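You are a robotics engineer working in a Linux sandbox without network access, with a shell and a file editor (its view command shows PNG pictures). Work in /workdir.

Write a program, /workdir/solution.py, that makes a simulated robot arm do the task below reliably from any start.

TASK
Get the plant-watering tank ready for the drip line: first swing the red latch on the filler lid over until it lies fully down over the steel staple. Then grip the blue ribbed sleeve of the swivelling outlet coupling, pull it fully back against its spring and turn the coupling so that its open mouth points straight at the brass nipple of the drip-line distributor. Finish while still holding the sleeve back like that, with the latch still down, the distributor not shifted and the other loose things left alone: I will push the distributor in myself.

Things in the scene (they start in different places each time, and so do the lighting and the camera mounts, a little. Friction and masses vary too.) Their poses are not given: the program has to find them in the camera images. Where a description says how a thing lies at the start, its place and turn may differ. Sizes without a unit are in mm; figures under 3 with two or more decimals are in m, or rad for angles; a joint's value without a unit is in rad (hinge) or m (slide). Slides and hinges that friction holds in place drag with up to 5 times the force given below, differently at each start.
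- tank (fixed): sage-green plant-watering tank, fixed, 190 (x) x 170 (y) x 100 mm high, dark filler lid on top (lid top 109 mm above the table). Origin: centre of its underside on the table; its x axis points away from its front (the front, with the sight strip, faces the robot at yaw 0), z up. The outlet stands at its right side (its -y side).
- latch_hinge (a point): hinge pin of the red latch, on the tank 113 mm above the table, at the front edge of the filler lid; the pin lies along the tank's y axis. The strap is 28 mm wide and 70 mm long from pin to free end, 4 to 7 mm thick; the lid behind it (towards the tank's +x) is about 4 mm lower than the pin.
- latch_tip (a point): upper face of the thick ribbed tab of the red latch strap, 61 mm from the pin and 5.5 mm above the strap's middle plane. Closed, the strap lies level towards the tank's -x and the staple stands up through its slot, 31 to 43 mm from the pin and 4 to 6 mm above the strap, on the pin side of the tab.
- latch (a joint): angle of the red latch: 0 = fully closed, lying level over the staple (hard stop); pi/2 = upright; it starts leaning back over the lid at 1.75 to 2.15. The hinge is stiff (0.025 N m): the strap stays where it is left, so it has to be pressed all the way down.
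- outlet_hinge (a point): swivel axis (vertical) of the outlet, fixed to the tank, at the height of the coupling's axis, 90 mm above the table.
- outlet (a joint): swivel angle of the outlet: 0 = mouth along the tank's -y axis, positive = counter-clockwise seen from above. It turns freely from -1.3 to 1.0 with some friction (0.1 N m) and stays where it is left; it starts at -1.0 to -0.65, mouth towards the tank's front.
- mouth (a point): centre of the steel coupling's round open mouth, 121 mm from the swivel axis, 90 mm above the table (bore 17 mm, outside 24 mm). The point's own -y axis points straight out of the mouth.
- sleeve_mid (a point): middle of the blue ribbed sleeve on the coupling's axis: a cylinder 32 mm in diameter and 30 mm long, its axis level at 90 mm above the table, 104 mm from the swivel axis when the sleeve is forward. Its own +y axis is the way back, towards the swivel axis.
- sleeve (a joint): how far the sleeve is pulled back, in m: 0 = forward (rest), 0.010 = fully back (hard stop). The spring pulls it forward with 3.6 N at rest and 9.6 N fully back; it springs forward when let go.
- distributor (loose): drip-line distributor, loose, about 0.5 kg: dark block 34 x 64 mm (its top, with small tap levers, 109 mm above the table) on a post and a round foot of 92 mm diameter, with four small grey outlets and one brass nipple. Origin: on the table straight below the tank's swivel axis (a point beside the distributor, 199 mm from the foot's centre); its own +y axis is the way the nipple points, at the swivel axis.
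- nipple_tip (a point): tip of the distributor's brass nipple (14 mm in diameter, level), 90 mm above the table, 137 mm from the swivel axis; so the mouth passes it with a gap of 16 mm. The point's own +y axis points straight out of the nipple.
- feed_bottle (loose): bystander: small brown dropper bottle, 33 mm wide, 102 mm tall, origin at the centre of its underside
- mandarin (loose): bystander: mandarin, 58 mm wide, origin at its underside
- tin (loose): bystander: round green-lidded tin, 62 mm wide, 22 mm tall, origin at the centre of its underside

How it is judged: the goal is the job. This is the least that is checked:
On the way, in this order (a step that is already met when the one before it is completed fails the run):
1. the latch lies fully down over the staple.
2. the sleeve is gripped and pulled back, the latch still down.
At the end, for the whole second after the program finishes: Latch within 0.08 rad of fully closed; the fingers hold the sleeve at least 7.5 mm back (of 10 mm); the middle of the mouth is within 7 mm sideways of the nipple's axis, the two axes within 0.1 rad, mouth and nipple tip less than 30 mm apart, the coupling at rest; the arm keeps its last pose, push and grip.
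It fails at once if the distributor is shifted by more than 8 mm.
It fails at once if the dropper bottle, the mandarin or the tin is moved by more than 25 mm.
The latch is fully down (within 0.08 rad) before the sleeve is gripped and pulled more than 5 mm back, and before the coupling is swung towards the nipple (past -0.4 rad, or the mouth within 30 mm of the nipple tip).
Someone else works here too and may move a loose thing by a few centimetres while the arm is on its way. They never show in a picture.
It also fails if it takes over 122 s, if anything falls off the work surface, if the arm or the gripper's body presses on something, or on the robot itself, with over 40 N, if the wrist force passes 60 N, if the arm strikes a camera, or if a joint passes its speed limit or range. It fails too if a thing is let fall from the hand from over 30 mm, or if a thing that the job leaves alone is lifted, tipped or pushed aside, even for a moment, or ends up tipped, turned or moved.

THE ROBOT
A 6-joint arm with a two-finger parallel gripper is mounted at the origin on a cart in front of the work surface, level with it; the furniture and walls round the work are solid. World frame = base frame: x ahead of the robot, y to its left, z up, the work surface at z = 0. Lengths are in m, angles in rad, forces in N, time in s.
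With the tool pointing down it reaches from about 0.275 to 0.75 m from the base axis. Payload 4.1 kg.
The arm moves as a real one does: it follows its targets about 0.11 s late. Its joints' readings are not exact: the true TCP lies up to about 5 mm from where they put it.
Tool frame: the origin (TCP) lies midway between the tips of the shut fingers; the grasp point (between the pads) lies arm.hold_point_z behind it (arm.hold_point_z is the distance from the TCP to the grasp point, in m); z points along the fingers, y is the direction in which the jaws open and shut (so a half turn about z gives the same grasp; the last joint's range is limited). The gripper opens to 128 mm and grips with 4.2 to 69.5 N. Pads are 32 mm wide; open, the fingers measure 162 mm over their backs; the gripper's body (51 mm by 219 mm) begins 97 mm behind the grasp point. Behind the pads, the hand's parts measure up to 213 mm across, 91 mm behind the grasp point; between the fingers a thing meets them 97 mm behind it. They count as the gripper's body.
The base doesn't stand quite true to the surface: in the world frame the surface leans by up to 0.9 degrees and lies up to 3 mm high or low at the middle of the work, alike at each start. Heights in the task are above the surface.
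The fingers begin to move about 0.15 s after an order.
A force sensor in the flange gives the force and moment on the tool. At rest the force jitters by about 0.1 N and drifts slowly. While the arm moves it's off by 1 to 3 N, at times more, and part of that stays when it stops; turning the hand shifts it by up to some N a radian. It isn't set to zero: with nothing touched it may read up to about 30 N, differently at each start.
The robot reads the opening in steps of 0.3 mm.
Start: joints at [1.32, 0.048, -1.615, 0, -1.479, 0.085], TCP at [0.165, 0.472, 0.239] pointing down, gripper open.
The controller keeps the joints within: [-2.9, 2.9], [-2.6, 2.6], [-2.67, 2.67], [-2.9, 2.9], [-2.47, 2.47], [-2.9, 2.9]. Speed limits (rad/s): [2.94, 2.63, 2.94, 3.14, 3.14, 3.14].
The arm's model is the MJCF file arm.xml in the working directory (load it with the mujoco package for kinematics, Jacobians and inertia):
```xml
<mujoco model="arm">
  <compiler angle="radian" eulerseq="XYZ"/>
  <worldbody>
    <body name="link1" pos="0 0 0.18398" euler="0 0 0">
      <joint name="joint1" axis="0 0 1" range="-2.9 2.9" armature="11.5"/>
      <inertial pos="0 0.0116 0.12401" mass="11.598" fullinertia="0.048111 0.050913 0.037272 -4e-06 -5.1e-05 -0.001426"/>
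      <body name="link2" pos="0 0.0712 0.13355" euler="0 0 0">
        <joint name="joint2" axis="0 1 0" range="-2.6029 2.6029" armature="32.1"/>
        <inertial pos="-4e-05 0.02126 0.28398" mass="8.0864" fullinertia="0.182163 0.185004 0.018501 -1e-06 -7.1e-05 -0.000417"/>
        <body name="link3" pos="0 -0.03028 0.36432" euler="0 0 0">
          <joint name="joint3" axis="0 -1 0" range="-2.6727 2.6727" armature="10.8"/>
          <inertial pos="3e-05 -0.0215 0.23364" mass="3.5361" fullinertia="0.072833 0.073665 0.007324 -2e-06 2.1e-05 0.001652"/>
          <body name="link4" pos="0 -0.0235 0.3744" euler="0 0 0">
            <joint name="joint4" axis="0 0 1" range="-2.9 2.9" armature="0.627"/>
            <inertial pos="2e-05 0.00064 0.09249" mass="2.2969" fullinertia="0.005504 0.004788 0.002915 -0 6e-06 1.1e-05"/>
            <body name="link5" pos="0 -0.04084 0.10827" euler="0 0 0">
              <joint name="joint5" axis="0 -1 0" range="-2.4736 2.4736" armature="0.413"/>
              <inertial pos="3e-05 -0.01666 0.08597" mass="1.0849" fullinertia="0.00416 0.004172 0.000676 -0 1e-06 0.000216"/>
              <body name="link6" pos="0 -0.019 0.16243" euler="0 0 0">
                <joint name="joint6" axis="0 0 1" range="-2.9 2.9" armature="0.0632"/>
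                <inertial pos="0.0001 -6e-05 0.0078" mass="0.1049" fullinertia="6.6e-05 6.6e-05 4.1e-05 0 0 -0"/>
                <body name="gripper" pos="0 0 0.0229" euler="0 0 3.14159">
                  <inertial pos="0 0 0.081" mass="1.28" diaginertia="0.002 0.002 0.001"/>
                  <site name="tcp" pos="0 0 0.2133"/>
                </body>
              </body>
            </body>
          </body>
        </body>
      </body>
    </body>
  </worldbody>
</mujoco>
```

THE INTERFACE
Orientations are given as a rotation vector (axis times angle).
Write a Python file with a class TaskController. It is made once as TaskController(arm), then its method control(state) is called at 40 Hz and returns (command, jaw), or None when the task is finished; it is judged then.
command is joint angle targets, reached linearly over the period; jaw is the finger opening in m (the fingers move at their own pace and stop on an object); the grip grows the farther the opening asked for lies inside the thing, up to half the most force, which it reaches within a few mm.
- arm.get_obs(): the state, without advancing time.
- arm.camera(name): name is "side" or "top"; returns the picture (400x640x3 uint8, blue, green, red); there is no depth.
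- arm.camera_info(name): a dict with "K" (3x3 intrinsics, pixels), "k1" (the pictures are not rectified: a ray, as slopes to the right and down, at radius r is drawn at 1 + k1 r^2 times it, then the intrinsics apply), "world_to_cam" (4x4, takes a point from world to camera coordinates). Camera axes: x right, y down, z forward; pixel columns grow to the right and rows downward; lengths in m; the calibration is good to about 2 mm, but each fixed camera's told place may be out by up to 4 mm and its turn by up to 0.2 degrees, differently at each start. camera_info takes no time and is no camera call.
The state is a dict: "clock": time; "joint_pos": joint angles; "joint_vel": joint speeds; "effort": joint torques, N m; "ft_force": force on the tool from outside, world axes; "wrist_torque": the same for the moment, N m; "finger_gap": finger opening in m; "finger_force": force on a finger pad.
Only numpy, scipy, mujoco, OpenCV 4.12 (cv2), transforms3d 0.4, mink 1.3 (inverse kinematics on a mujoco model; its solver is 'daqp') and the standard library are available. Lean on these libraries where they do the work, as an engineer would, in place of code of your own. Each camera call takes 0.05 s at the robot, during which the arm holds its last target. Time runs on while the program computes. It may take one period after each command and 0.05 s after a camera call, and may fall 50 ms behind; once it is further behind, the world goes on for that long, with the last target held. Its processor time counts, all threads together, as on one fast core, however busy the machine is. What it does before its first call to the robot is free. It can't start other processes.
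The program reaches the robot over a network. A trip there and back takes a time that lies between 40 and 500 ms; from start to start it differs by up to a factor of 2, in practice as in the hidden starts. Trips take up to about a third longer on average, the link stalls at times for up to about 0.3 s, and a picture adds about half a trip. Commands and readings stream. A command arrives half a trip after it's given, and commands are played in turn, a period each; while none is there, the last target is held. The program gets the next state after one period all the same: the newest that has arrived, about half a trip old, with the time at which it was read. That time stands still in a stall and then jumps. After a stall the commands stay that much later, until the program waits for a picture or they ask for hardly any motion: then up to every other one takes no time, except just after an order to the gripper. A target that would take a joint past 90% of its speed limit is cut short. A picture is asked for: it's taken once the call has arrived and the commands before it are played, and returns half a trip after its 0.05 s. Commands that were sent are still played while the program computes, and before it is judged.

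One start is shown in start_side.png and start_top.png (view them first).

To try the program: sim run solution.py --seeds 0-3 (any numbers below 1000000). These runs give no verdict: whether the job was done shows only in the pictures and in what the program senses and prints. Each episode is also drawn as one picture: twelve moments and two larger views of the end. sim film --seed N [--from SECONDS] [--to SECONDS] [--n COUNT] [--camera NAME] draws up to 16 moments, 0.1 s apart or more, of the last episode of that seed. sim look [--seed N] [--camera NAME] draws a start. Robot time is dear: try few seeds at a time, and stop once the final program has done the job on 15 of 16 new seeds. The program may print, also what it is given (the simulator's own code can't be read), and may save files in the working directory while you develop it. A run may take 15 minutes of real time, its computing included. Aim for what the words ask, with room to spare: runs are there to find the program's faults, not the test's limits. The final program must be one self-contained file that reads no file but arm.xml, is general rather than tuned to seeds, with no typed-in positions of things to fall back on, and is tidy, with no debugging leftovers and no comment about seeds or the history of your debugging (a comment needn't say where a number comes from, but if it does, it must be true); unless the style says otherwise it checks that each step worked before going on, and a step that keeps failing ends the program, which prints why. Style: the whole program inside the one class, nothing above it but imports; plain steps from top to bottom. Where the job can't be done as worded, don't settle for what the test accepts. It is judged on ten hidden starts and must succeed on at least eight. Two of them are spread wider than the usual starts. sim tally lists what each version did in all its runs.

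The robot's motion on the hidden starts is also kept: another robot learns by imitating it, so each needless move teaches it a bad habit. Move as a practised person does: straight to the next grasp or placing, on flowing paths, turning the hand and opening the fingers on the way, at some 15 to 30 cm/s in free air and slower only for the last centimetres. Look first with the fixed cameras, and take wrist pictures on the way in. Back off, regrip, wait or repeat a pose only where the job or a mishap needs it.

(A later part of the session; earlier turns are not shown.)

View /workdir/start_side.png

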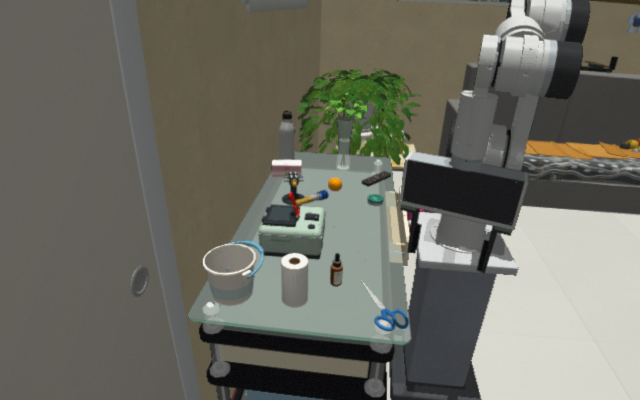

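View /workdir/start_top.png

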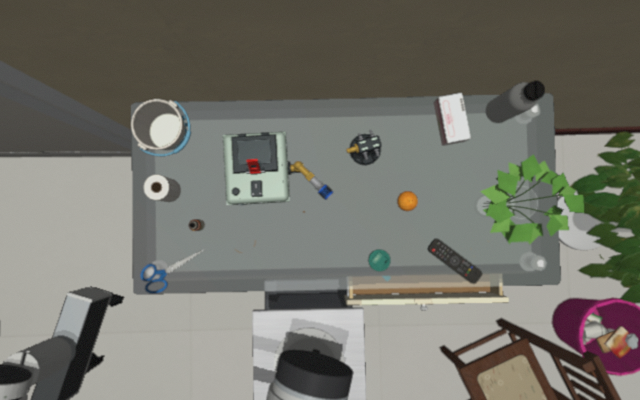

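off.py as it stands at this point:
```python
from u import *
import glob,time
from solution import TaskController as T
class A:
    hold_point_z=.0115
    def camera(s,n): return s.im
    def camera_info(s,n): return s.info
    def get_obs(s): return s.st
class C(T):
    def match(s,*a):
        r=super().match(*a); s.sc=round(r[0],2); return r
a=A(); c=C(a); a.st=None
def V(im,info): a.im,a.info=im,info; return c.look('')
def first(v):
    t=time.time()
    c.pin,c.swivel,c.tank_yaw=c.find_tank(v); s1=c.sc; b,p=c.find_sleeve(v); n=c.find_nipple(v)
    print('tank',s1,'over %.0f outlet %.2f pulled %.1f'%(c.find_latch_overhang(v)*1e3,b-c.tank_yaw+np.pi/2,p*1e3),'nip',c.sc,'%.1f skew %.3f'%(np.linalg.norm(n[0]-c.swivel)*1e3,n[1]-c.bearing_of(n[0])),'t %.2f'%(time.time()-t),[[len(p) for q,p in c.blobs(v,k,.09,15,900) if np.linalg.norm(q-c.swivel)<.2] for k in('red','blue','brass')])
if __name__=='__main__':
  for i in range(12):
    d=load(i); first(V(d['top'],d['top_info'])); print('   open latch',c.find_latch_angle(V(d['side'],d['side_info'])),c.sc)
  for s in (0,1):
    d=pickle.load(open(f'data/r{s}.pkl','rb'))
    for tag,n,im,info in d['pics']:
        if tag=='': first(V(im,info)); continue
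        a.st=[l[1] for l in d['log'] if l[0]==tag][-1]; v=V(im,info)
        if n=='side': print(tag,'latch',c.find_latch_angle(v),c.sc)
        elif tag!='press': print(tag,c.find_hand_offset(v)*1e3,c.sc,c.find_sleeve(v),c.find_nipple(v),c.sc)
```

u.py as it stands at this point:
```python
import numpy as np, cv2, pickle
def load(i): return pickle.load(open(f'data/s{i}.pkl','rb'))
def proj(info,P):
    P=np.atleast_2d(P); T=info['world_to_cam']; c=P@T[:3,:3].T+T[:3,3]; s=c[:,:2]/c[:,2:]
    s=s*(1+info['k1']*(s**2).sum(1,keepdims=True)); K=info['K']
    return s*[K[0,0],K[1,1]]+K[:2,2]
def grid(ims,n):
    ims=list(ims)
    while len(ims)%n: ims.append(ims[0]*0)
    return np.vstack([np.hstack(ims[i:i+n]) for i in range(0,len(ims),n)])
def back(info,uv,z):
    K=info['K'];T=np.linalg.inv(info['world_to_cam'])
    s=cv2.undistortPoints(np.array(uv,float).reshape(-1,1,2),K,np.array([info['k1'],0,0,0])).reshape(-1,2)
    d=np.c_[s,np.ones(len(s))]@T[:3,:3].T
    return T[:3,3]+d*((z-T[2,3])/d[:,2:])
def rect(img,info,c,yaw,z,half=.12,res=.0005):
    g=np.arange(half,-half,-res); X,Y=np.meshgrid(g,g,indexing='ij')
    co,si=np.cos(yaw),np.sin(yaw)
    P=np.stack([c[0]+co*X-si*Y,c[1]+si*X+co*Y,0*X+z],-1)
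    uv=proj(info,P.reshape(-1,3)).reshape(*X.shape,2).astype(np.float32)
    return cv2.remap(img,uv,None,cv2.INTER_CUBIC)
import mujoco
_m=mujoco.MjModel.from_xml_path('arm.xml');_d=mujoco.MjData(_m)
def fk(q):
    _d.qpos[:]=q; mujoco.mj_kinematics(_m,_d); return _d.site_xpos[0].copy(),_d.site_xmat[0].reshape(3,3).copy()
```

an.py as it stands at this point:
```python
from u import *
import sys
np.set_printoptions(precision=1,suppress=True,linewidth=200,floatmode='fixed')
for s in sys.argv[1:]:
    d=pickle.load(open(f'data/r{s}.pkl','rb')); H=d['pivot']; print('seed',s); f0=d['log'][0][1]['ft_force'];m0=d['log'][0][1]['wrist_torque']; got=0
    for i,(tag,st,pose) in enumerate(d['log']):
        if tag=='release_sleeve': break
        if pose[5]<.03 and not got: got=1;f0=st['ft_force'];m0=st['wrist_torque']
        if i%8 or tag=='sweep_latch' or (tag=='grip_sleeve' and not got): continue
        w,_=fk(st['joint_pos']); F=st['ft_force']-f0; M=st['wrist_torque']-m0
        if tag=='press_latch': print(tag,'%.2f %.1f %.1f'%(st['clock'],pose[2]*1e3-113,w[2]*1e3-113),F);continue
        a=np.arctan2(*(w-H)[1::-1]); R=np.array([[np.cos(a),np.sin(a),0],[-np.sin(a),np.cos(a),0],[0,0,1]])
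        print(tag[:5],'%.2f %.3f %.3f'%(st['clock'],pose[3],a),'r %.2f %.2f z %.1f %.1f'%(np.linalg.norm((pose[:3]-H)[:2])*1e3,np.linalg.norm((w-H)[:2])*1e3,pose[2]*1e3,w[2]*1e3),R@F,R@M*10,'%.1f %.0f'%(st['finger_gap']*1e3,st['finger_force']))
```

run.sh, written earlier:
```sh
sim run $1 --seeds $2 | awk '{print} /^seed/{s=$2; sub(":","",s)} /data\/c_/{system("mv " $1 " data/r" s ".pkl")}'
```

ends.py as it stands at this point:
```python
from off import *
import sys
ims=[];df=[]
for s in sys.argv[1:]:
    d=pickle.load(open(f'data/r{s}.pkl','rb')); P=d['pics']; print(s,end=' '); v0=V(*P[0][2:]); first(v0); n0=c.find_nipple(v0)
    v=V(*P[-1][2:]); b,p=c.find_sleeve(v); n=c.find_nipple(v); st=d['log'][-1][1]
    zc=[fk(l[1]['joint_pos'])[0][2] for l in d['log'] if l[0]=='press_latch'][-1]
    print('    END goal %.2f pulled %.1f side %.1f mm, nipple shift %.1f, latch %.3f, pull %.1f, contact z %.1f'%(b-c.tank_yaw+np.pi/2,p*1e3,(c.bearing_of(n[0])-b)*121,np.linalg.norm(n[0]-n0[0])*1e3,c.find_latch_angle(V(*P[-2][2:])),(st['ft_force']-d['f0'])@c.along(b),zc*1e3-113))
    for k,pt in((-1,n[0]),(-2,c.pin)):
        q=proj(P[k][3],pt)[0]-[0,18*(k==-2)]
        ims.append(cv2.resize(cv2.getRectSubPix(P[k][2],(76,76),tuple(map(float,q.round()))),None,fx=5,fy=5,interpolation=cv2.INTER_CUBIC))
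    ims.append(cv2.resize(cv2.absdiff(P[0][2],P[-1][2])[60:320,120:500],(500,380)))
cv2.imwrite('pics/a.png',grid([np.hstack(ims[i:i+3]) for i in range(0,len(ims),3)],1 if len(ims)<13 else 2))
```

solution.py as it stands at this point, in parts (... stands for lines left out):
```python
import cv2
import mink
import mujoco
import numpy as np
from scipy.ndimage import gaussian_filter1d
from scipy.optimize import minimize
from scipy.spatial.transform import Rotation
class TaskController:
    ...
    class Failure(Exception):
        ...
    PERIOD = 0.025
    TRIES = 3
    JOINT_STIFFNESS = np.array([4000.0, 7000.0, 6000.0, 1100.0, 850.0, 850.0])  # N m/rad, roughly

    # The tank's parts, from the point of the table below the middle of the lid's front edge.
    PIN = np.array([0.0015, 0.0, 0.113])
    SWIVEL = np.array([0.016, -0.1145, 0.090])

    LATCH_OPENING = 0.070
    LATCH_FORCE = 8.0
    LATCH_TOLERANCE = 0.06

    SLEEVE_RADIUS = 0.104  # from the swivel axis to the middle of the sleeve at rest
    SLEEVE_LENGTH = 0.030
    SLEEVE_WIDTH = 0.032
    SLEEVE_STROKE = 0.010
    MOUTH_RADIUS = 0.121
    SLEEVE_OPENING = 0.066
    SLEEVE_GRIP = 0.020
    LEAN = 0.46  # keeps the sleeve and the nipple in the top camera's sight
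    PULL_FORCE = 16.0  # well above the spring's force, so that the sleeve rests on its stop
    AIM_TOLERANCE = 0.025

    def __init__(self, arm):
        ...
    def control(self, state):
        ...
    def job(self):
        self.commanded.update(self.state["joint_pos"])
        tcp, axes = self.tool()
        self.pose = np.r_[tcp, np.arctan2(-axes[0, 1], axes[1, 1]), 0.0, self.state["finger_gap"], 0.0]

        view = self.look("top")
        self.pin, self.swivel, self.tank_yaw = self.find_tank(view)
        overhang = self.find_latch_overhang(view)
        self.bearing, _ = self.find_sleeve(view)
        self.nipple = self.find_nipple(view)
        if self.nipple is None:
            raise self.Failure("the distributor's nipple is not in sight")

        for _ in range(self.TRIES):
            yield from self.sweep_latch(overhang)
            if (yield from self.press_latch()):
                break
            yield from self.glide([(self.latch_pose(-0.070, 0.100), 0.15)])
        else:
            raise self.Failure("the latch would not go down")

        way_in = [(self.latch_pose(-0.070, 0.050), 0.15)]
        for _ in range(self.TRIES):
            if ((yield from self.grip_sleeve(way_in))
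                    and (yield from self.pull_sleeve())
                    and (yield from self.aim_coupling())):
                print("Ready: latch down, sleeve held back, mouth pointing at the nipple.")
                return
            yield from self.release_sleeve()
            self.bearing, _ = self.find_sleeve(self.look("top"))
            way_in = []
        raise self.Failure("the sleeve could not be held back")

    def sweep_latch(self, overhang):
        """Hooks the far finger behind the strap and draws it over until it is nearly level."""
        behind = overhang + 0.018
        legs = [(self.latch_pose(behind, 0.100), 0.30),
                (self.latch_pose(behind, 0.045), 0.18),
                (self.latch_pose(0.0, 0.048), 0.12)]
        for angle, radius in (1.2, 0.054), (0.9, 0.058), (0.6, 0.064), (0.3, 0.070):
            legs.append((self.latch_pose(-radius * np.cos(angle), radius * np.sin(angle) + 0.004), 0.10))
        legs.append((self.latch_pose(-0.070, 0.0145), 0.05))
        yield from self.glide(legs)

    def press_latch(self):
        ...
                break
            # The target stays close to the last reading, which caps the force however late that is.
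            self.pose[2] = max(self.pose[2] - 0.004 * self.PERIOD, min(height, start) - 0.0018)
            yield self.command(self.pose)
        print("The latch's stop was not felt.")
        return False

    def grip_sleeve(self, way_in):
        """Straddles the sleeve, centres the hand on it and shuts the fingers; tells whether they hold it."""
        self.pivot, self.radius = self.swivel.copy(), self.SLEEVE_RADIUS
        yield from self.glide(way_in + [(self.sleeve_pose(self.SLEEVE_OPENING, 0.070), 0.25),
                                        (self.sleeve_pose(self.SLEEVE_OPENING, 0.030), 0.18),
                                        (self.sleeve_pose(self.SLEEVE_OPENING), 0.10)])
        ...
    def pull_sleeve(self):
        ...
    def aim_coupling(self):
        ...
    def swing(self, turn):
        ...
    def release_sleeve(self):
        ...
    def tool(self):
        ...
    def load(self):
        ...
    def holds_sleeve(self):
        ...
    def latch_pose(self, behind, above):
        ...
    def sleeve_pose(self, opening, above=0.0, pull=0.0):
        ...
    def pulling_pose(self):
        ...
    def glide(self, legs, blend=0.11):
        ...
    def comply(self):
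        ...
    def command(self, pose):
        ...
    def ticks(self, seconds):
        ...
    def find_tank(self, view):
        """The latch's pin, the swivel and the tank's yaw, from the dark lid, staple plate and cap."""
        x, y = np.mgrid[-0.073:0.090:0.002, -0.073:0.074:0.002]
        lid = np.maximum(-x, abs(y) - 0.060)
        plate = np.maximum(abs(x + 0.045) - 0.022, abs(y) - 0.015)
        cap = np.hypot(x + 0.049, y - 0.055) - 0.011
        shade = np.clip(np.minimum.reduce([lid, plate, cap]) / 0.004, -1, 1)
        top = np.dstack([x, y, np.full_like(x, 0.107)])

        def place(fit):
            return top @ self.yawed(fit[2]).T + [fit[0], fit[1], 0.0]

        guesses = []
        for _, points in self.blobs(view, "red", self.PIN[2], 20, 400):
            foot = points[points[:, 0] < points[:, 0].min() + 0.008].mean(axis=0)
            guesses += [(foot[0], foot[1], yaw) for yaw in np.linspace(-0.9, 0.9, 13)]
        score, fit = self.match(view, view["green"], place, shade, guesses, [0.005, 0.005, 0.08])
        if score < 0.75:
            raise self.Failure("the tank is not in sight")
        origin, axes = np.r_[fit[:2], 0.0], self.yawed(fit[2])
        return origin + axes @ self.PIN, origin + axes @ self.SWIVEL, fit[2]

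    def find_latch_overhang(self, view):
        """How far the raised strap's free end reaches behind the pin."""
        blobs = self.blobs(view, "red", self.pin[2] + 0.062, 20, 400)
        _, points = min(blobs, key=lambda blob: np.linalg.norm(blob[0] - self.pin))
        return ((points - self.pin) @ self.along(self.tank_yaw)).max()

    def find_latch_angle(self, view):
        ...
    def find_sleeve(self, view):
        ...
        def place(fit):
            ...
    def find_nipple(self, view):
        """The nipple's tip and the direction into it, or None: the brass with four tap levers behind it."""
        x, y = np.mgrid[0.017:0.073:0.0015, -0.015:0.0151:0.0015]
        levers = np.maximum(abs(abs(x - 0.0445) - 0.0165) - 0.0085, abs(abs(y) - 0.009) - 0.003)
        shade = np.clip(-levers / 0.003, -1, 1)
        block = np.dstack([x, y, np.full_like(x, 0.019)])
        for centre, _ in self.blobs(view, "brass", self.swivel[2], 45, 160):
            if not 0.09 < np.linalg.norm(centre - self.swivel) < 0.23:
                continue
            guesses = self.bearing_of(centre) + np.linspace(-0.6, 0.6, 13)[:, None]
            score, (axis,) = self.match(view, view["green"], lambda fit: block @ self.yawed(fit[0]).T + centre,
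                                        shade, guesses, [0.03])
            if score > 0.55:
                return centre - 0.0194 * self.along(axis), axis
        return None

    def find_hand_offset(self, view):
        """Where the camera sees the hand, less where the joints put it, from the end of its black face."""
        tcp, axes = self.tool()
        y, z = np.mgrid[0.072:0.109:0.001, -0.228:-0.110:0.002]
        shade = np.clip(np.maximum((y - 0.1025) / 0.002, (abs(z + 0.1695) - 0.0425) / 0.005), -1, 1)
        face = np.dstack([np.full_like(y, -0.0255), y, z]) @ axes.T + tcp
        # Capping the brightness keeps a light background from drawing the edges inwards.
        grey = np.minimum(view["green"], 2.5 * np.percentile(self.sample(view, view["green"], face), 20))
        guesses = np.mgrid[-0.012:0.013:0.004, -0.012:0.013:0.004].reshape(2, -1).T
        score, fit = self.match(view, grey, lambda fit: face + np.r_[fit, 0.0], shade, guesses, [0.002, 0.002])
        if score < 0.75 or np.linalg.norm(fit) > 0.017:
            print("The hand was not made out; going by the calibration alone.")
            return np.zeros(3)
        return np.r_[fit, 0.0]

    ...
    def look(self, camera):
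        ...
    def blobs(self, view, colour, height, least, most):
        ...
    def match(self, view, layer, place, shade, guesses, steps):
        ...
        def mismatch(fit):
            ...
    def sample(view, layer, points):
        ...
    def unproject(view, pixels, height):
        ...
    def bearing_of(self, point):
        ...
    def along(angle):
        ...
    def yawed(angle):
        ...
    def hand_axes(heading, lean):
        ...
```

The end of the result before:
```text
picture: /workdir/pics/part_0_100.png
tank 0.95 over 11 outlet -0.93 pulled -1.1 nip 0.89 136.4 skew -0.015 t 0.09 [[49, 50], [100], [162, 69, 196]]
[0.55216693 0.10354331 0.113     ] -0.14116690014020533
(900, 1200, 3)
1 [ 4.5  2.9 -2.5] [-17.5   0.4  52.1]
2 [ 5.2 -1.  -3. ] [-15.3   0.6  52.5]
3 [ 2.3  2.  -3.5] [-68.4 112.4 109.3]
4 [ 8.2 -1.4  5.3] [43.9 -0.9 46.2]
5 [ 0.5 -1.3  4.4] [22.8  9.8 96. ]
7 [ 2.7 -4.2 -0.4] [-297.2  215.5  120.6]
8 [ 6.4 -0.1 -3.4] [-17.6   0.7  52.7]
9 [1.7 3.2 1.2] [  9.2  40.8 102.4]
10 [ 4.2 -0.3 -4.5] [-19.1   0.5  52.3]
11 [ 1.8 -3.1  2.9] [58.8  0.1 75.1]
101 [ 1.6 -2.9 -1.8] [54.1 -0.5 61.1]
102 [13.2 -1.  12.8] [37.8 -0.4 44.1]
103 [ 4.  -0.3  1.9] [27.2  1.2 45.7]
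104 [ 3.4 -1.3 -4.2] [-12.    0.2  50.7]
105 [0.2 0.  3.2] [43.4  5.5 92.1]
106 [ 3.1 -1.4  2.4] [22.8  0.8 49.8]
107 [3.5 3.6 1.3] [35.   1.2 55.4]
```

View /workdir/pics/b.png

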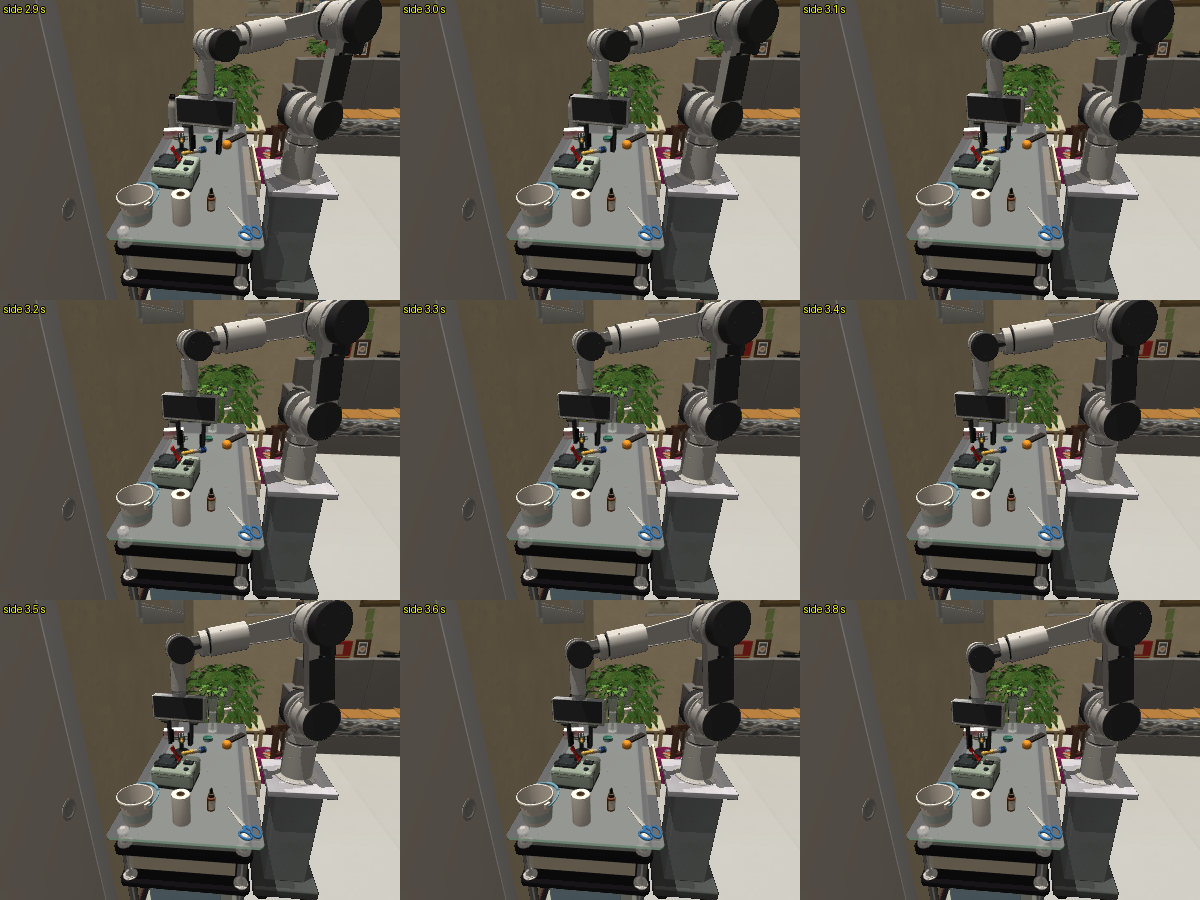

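```bash
cd /workdir; python - <<'E'
s=open('solution.py').read()
def rep(a,b):
    global s
    assert s.count(a)==1,a
    s=s.replace(a,b)
rep('''        blobs = self.blobs(view, "red", self.pin[2] + 0.062, 20, 400)
        _, points = min(blobs, key=lambda blob: np.linalg.norm(blob[0] - self.pin))
        return ((points - self.pin) @ self.along(self.tank_yaw)).max()
''','''        pixels = np.argwhere(view["red"] > 0)[:, ::-1]
        points = self.unproject(view, pixels, self.pin[2] + 0.062)
        behind, beside, _ = ((points - self.pin) @ self.yawed(self.tank_yaw)).T
        return behind[(behind < 0.075) & (abs(beside) < 0.030)].max(initial=0.015)
''')
rep('"red", self.PIN[2], 20, 400','"red", self.PIN[2], 12, 400')
rep('''        behind = overhang + 0.018
        legs = [(self.latch_pose(behind, 0.100), 0.30),
                (self.latch_pose(behind, 0.045), 0.18),
                (self.latch_pose(0.0, 0.048), 0.12)]
''','''        behind = overhang + 0.020
        # The finger rises with the strap's end: a level push can wedge a leaning strap on the pad.
        low = max(0.055 - 0.8 * (behind - 0.018), 0.018)
        legs = [(self.latch_pose(behind, 0.100), 0.30),
                (self.latch_pose(behind, low), 0.18),
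                (self.latch_pose(0.018, 0.055), 0.11)]
''')
rep("SLEEVE_OPENING = 0.066","SLEEVE_OPENING = 0.070")
rep("LATCH_OPENING = 0.070","LATCH_OPENING = 0.076")
rep("np.mgrid[-0.012:0.013:0.004, -0.012:0.013:0.004]","np.mgrid[-0.016:0.017:0.004, -0.016:0.017:0.004]")
rep("np.linalg.norm(fit) > 0.017","np.linalg.norm(fit) > 0.020")
open('solution.py','w').write(s)
E
python ends.py $(seq 101 107) | cut -c1-110
cat > sw.py <<'E'
from off import *
import sys
np.set_printoptions(precision=1,suppress=True)
for s in sys.argv[1:]:
    d=pickle.load(open(f'data/r{s}.pkl','rb')); v=V(*d['pics'][0][2:]); c.pin,c.swivel,c.tank_yaw=c.find_tank(v); L=[l[1] for l in d['log'] if l[0]=='sweep_latch']; F=np.array([l['ft_force']-L[0]['ft_force'] for l in L]); i=np.linalg.norm(F,axis=1).argmax()
    G=[np.linalg.norm(l[1]['ft_force']-d['f0']) for l in d['log'] if l[0]=='grip_sleeve' and l[1]['finger_gap']>.06][45:]
    print(s,'over %.0f sweep'%(c.find_latch_overhang(v)*1e3),F[i],((fk(L[i]['joint_pos'])[0]-c.pin)@c.yawed(c.tank_yaw)+[.038,0,0])*1e3,'approach peak %.1f'%max(G))
E
cat solution.py wrap.txt > dev.py; bash run.sh dev.py 4,100,102 | grep -v "drawn\|data/\|printed"; python sw.py 4 100 102
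```

```text
101 tank 0.96 over 39 outlet -0.92 pulled -1.6 nip 0.87 137.3 skew -0.000 t 0.09 [[188], [112], [210, 77, 188]
    END goal 0.06 pulled 9.5 side -1.2 mm, nipple shift 0.1, latch -0.052, pull 16.2, contact z 10.4
102 tank 0.93 over 40 outlet -0.90 pulled -0.9 nip 0.88 136.9 skew -0.015 t 0.08 [[141], [110], [190, 64, 198]
    END goal 0.18 pulled 9.4 side -1.0 mm, nipple shift 0.1, latch -0.027, pull 17.9, contact z 10.0
103 tank 0.95 over 34 outlet -0.85 pulled -1.1 nip 0.86 136.6 skew 0.013 t 0.09 [[153], [115], [86, 172, 214]]
    END goal 0.21 pulled 10.4 side -0.2 mm, nipple shift 0.1, latch -0.059, pull 14.1, contact z 9.2
104 tank 0.95 over 34 outlet -0.70 pulled -0.9 nip 0.86 137.1 skew -0.003 t 0.09 [[168], [126], [189, 210, 88]
    END goal 0.07 pulled 9.5 side 1.2 mm, nipple shift 0.0, latch -0.041, pull 19.2, contact z 10.3
105 tank 0.94 over 33 outlet -0.89 pulled -1.6 nip 0.88 136.7 skew -0.013 t 0.09 [[168], [116], [72, 197, 208]
    END goal 0.17 pulled 9.7 side -2.2 mm, nipple shift 0.1, latch -0.046, pull 13.3, contact z 10.7
106 tank 0.87 over 26 outlet -0.99 pulled -1.3 nip 0.79 137.8 skew 0.014 t 0.08 [[139], [110], [169, 179, 72]]
    END goal -0.07 pulled 10.0 side 0.9 mm, nipple shift 0.7, latch -0.009, pull 14.2, contact z 9.8
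107 tank 0.96 over 21 outlet -0.71 pulled -0.9 nip 0.81 137.1 skew 0.001 t 0.10 [[96], [119], [77, 200, 120]]
    END goal 0.40 pulled 10.6 side -0.5 mm, nipple shift 0.1, latch -0.029, pull 11.7, contact z 9.4
seed 4: ran (18.72 s, 0.17 s of it while the program computed)
  peaks (forces smoothed over 0.04 s; joint_speed as a share of its limit): {'wrist_N': 21.03, 'joint_speed': 0.26}
    Latch pressed, seen at -0.02 rad.
    offset [-4.6  5.6  0. ]
    Sleeve seen 10.2 mm back, aim off by 0.000 rad.
    Ready: latch down, sleeve held back, mouth pointing at the nipple.
    finished at 14.3667
seed 100: ran (22.79 s, 0.18 s of it while the program computed)
  peaks (forces smoothed over 0.04 s; joint_speed as a share of its limit): {'wrist_N': 28.63, 'joint_speed': 0.32}
    Latch pressed, seen at -0.00 rad.
    offset [-1.4 -2.2  0. ]
    Sleeve seen 9.9 mm back, aim off by -0.004 rad.
    Ready: latch down, sleeve held back, mouth pointing at the nipple.
    finished at 17.7833
seed 102: ran (21.5 s, 0.18 s of it while the program computed)
  peaks (forces smoothed over 0.04 s; joint_speed as a share of its limit): {'wrist_N': 26.08, 'joint_speed': 0.34}
    Latch pressed, seen at -0.04 rad.
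    offset [5.  5.4 0. ]
    Sleeve seen 9.4 mm back, aim off by -0.010 rad.
    Ready: latch down, sleeve held back, mouth pointing at the nipple.
    finished at 16.9833
3 run
4 over 39 sweep [ 3.7  0.4 -5. ] [-10.2  -0.1  53.9] approach peak 4.9
100 over 34 sweep [-0.1 -0.6  3.8] [-37.4  61.2 105.7] approach peak 3.9
102 over 40 sweep [ 4.   0.  -4.3] [-20.9  -0.2  51.5] approach peak 4.0
```

View /workdir/pics/a.png

```bash
cd /workdir; python -c "
from u import *
I=[]
for s in (106,100):
    P=pickle.load(open(f'data/r{s}.pkl','rb'))['pics']; I+=[cv2.resize(P[k][2][80:290,190:460],None,fx=3,fy=3,interpolation=cv2.INTER_CUBIC) for k in (0,2)]
cv2.imwrite('pics/b.png',grid(I,2))"; python an.py 100 | grep -v press
```

View /workdir/pics/b.png

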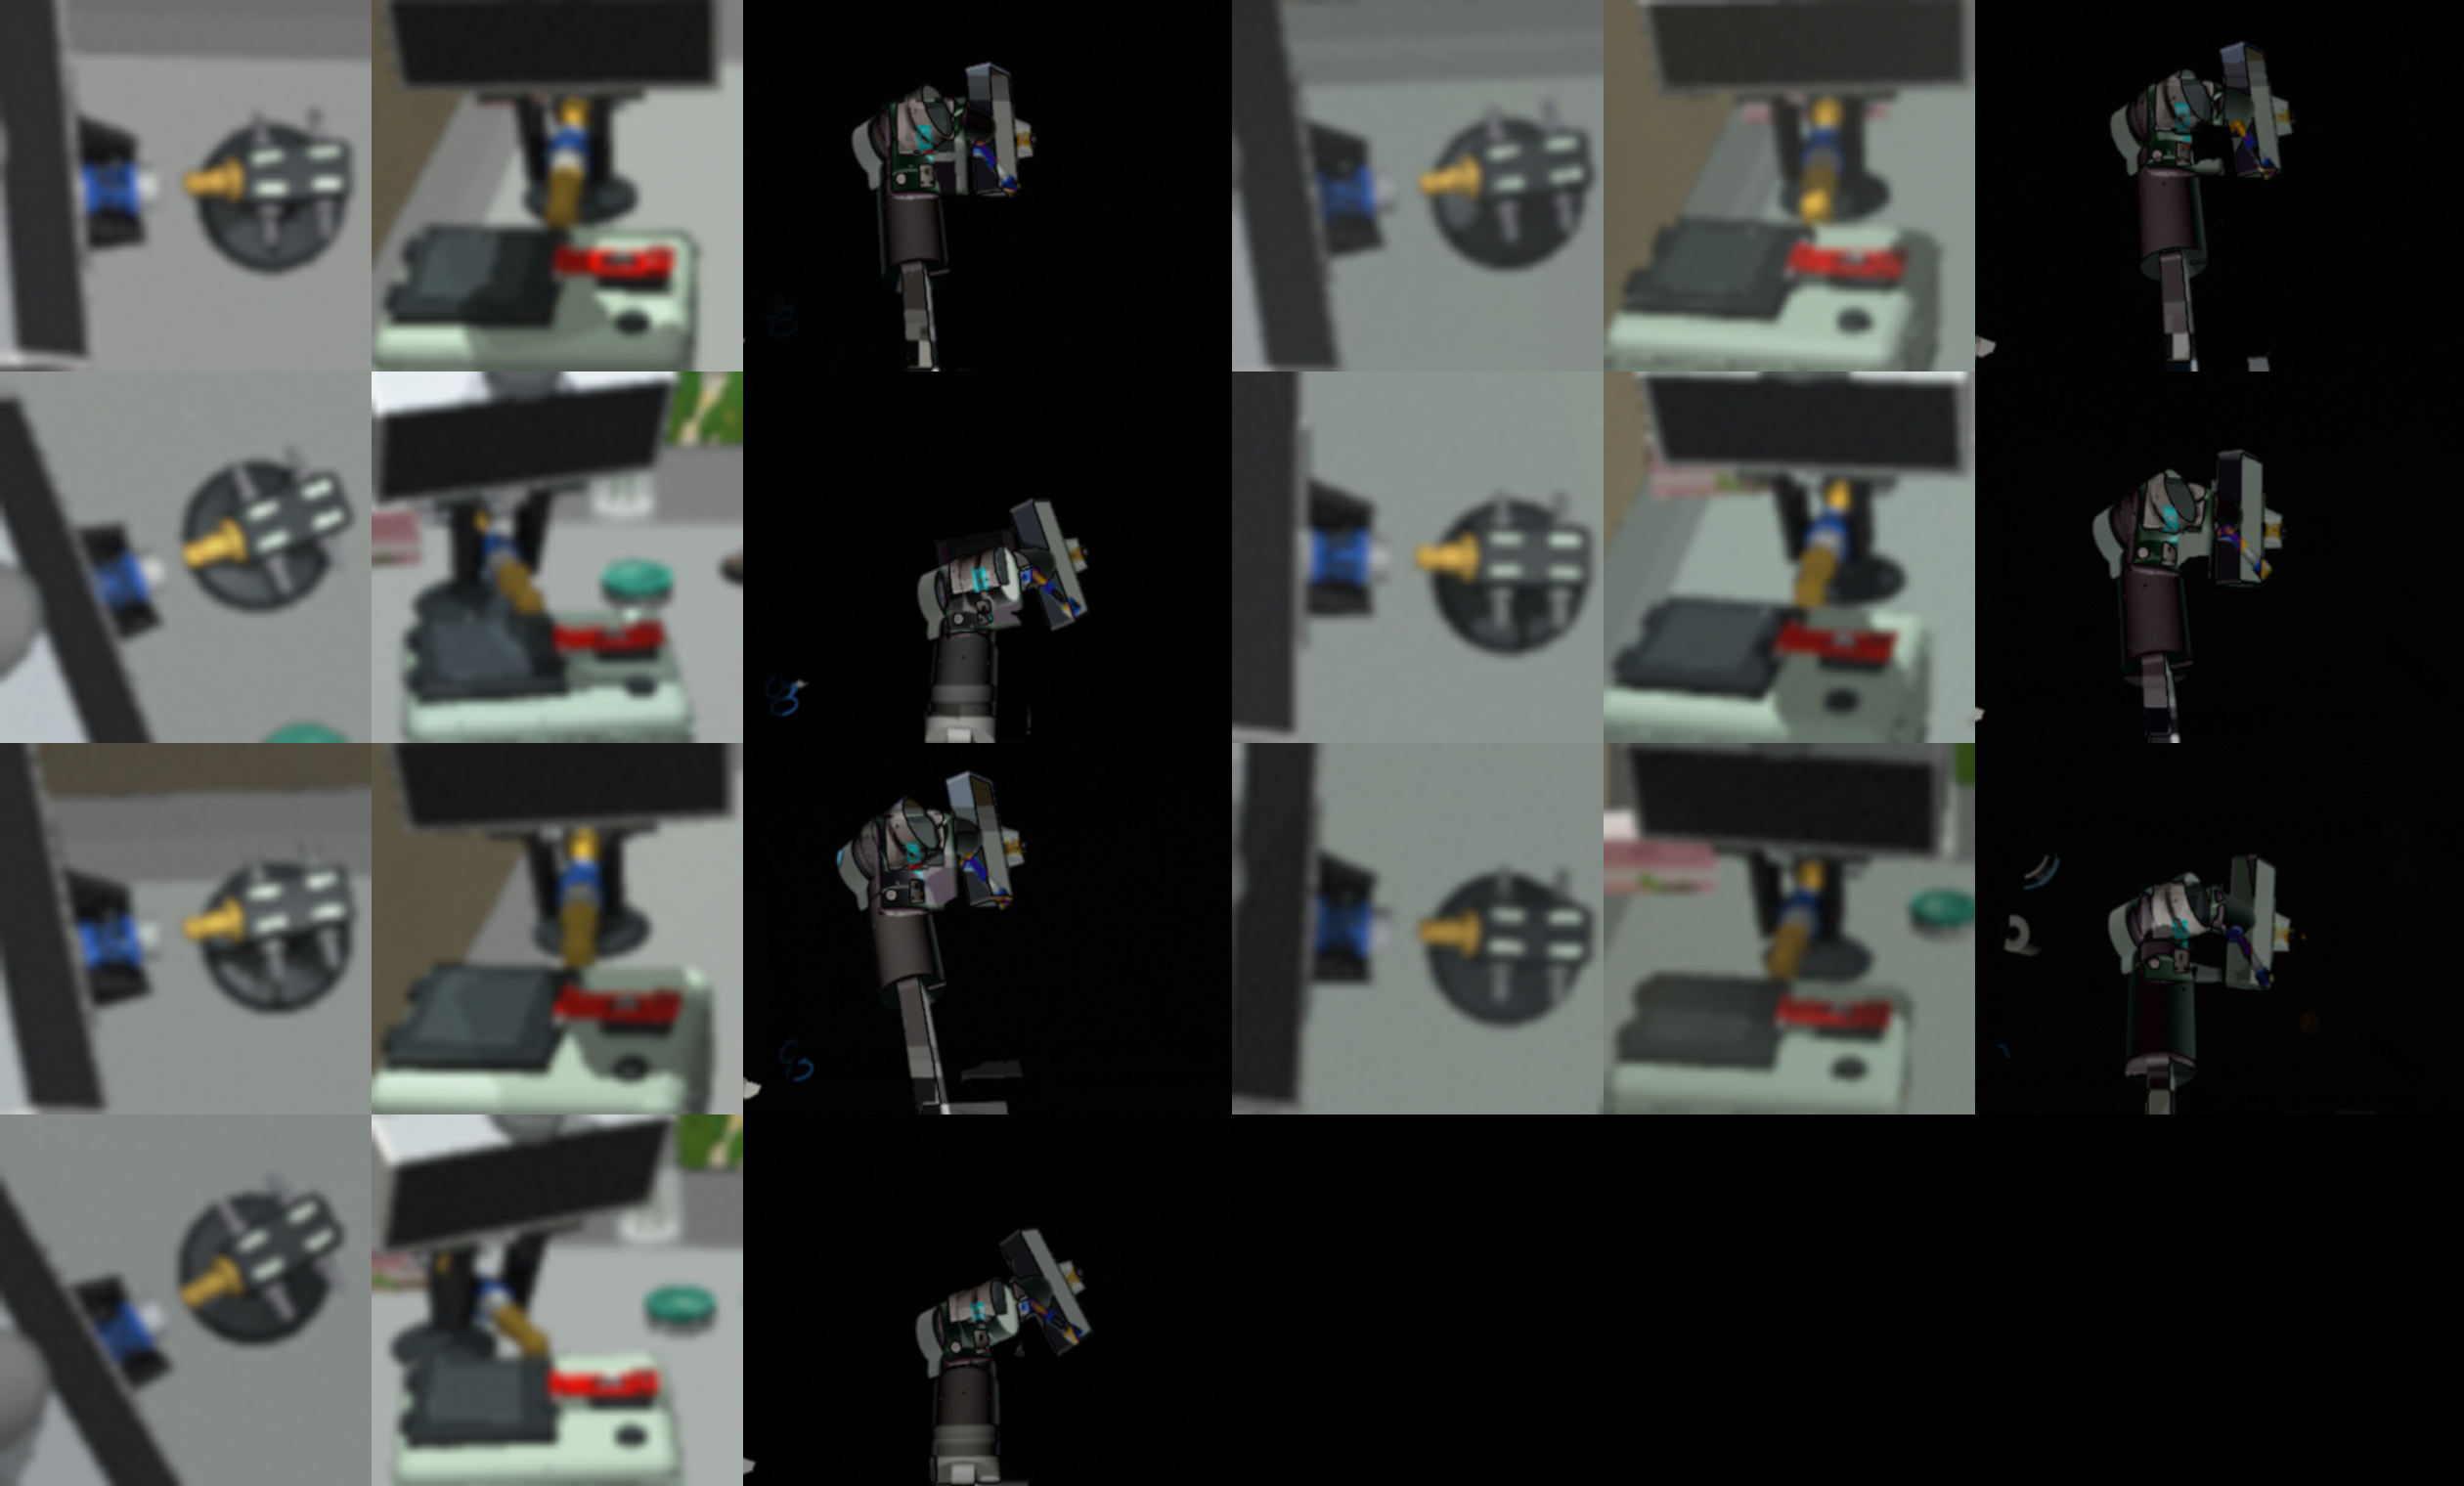

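```text
seed 100
grip_ 11.94 -2.643 -2.632 r 109.11 111.33 z 79.7 79.8 [-0.2 -0.2  0.1] [0.1 0.1 0.0] 69.9 0
grip_ 12.13 -2.643 -2.633 r 109.11 111.27 z 79.7 79.7 [0.2 0.1 0.1] [ 0.2 -0.2  0.0] 69.9 0
grip_ 12.32 -2.643 -2.639 r 109.11 109.00 z 79.7 79.6 [0.7 0.2 0.4] [ 0.1  0.0 -0.1] 69.9 0
grip_ 12.47 -2.643 -2.641 r 109.11 108.97 z 79.7 79.5 [ 0.6 -0.1  0.5] [ 0.1 -0.1 -0.1] 59.9 0
pull_ 12.67 -2.643 -2.642 r 109.10 108.98 z 79.7 79.6 [0.8 0.7 0.2] [ 1.5 -0.4  1.1] 30.5 35
pull_ 12.93 -2.643 -2.642 r 108.05 108.99 z 79.7 79.5 [0.2 1.0 1.0] [2.0 0.2 1.1] 30.5 35
pull_ 13.06 -2.643 -2.643 r 104.21 109.00 z 79.7 79.6 [-0.2  0.8 -0.1] [2.1 2.0 1.1] 30.5 35
pull_ 13.33 -2.643 -2.643 r 100.32 109.01 z 79.7 79.6 [-0.8  1.4 -1.6] [2.4 4.9 1.1] 30.5 35
pull_ 13.54 -2.643 -2.645 r 99.11 108.76 z 79.7 79.7 [ 4.6  1.7 -6.9] [ 3.5 -0.9  0.9] 30.5 35
pull_ 13.74 -2.643 -2.645 r 99.11 103.84 z 79.7 79.6 [ 6.8  0.2 -2.3] [ -0.3 -10.8  -1.0] 30.5 35
pull_ 13.94 -2.643 -2.645 r 99.11 99.45 z 79.7 79.6 [9.7 0.2 0.3] [ -0.6 -18.8  -1.2] 30.5 35
swing 14.09 -2.624 -2.646 r 99.07 98.86 z 79.7 79.5 [13.8  2.3  3.1] [  4.3 -29.1   1.2] 30.5 35
swing 14.32 -2.561 -2.646 r 99.02 98.86 z 79.7 79.5 [13.9  2.4  2.9] [  4.4 -29.0   1.3] 30.5 35
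swing 14.50 -2.461 -2.646 r 98.98 98.85 z 79.7 79.5 [14.3  2.5  2.7] [  4.4 -29.0   1.2] 30.5 35
swing 14.73 -2.334 -2.631 r 98.93 98.85 z 79.8 79.6 [13.9  0.2  2.0] [  1.1 -28.6  -1.4] 30.5 35
swing 14.94 -2.188 -2.567 r 98.86 98.84 z 79.8 79.5 [14.2  0.4  2.3] [  0.9 -28.9  -1.4] 30.5 35
swing 15.12 -2.032 -2.478 r 98.80 98.81 z 79.8 79.5 [15.3  1.2  0.9] [  0.8 -29.4  -1.5] 30.5 35
swing 15.32 -1.873 -2.353 r 98.76 98.78 z 79.8 79.4 [14.9  1.6  0.2] [  0.7 -29.8  -1.6] 30.5 35
swing 15.50 -1.722 -2.228 r 98.70 98.76 z 79.8 79.3 [15.0  1.9 -0.8] [  0.8 -30.3  -1.5] 30.5 35
swing 15.71 -1.586 -2.085 r 98.69 98.75 z 79.8 79.2 [16.2  1.8 -0.7] [ -0.3 -30.8  -1.7] 30.5 35
swing 15.93 -1.474 -1.915 r 98.69 98.74 z 79.8 79.2 [18.4  2.7 -2.8] [  0.9 -31.1  -1.9] 30.5 35
swing 16.12 -1.394 -1.762 r 98.76 98.76 z 79.7 79.2 [20.3  2.4 -3.9] [  1.1 -31.7  -2.1] 30.5 35
swing 16.31 -1.355 -1.633 r 98.84 98.78 z 79.7 79.1 [20.9  3.4 -6.0] [  1.1 -32.1  -2.2] 30.5 35
swing 16.54 -1.353 -1.500 r 98.96 98.83 z 79.6 79.1 [21.4  3.9 -6.6] [  1.1 -32.2  -2.3] 30.5 35
swing 16.69 -1.353 -1.432 r 99.09 98.83 z 79.5 79.2 [24.1  3.1 -7.5] [  1.4 -33.6  -2.4] 30.5 35
swing 16.88 -1.353 -1.377 r 99.30 98.82 z 79.4 79.2 [26.4  3.7 -9.9] [  2.1 -38.6  -2.4] 30.5 35
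swing 17.12 -1.353 -1.359 r 99.54 98.84 z 79.3 79.2 [25.6  3.4 -8.6] [  1.3 -38.1  -2.3] 30.5 35
swing 17.34 -1.353 -1.358 r 99.76 98.86 z 79.2 79.2 [24.8  3.3 -8.2] [  0.9 -36.5  -2.4] 30.5 35
swing 17.53 -1.353 -1.357 r 99.94 98.89 z 79.2 79.2 [23.0  2.9 -7.4] [  0.2 -33.3  -2.4] 30.5 35
swing 17.71 -1.353 -1.356 r 100.06 98.90 z 79.1 79.1 [21.5  2.6 -6.5] [ -0.2 -30.9  -2.3] 30.5 35
after 18.73 -1.353 -1.352 r 100.09 98.99 z 79.1 79.1 [16.0  1.6 -3.9] [ -2.1 -22.2  -2.4] 30.5 35
after 18.88 -1.353 -1.352 r 100.09 98.99 z 79.1 79.1 [16.0  1.7 -4.1] [ -2.2 -22.2  -2.3] 30.5 35
after 19.06 -1.353 -1.352 r 100.09 98.99 z 79.1 79.1 [15.9  2.0 -4.0] [ -2.2 -22.2  -2.4] 30.5 35
after 19.31 -1.353 -1.352 r 100.09 98.99 z 79.1 79.1 [16.0  1.6 -4.1] [ -2.2 -22.3  -2.4] 30.5 35
after 19.48 -1.353 -1.352 r 100.09 98.98 z 79.1 79.1 [15.6  1.6 -4.2] [ -2.1 -22.1  -2.4] 30.5 35
```

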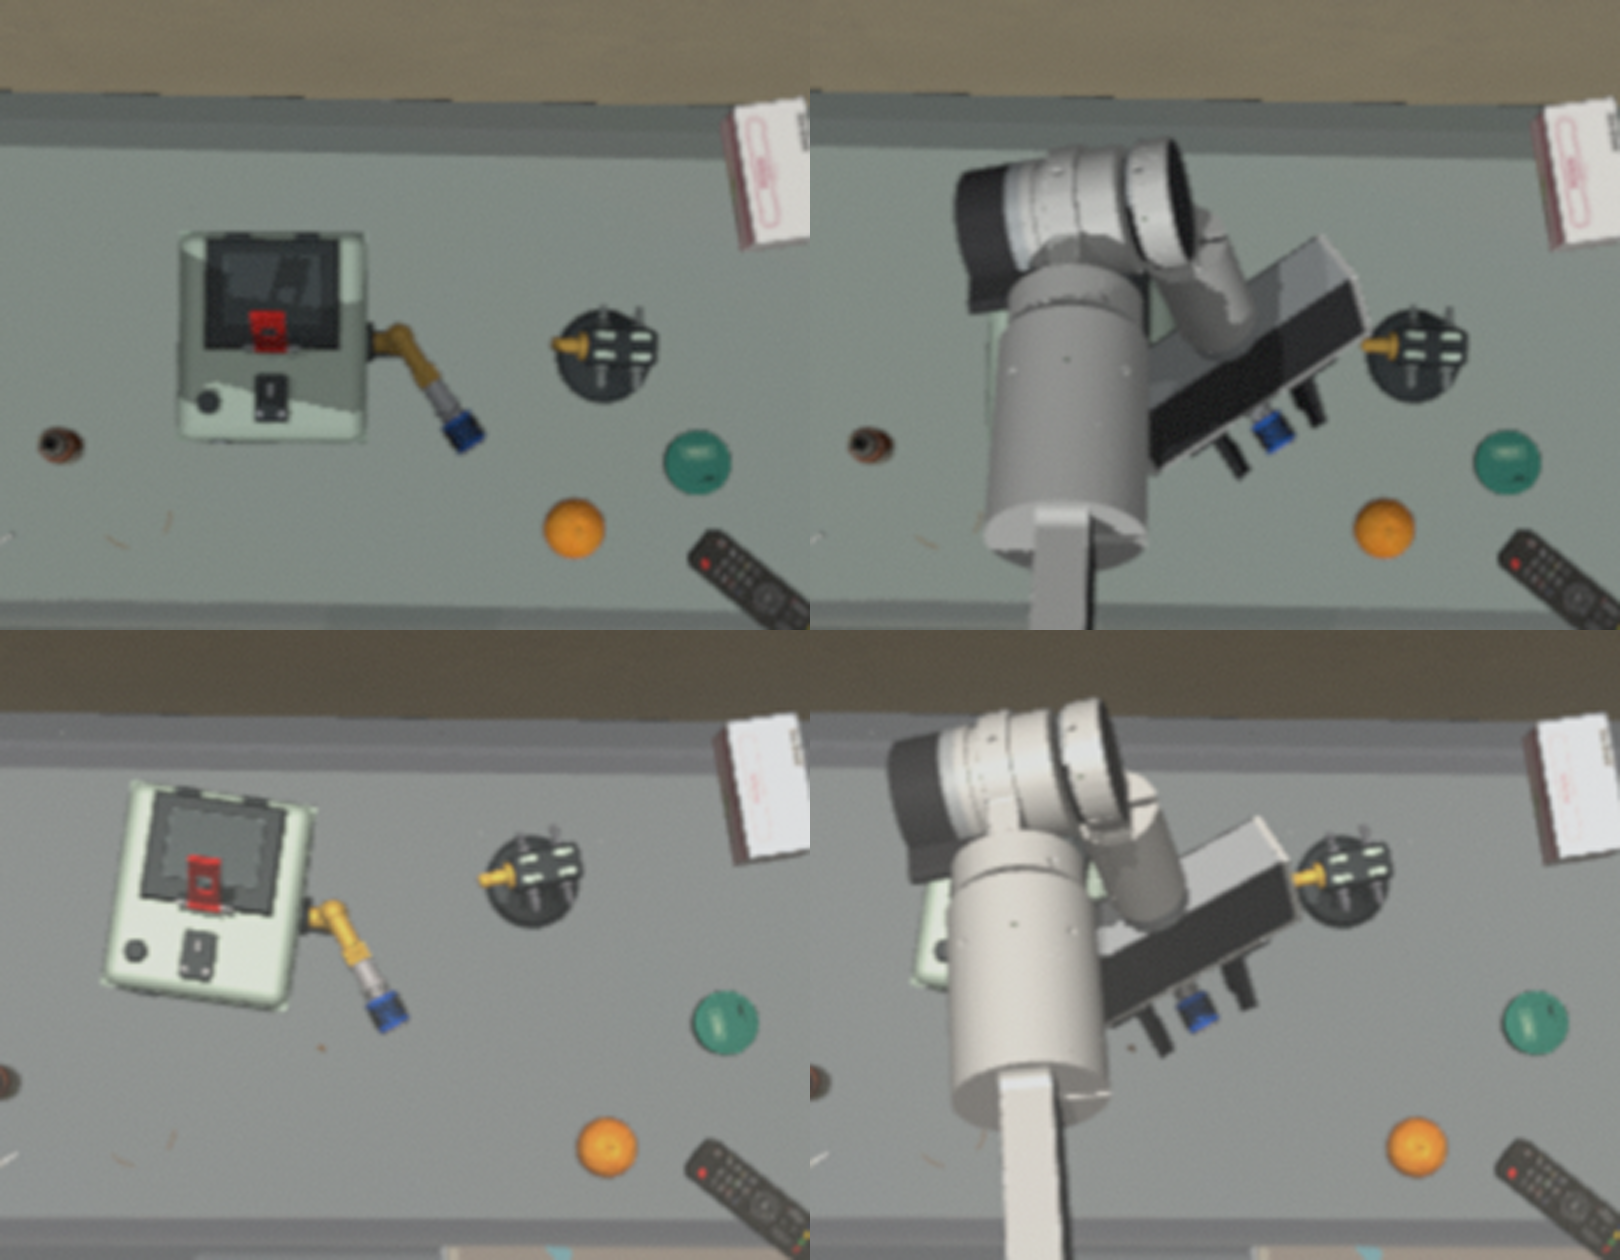

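```bash
cd /workdir; python - <<'E'
s=open('solution.py').read()
def rep(a,b):
    global s
    assert s.count(a)==1,a
    s=s.replace(a,b)
rep("if score < 0.75:\n","if score < 0.6:\n")
rep("if score > 0.55:","if score > 0.45:")
rep('"brass", self.swivel[2], 45, 160','"brass", self.swivel[2], 35, 160')
open('solution.py','w').write(s)
E
cat solution.py wrap.txt > inj.py; cat >> inj.py <<'E'

_B2=TaskController
class TaskController(_B2):
    n=0
    def sweep_latch(s,o):
        s.n+=1
        if s.n==1:
            s.true=s.pin.copy(); s.pin=s.pin+[0,-.045,0]
            a=s.nipple[1]-.25; s.nipple=(s.swivel+.137*s.along(a),a)
        else: s.pin=s.true
        return super().sweep_latch(o)
E
bash run.sh inj.py 6
```

```text
seed 6: ran (29.3 s, 0.17 s of it while the program computed)
  peaks (forces smoothed over 0.04 s; joint_speed as a share of its limit): {'wrist_N': 22.35, 'joint_speed': 0.33}
  printed:
    The latch's stop was not felt.
    Latch pressed, seen at -0.08 rad.
    offset [1.5 1.7 0. ]
    Sleeve seen 9.4 mm back, aim off by 0.004 rad.
    Ready: latch down, sleeve held back, mouth pointing at the nipple.
    finished at 25.05
    data/c_1799217287572488375.pkl
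seed 6 drawn, picture: /workdir/pics/film_39_6.png
1 run
```

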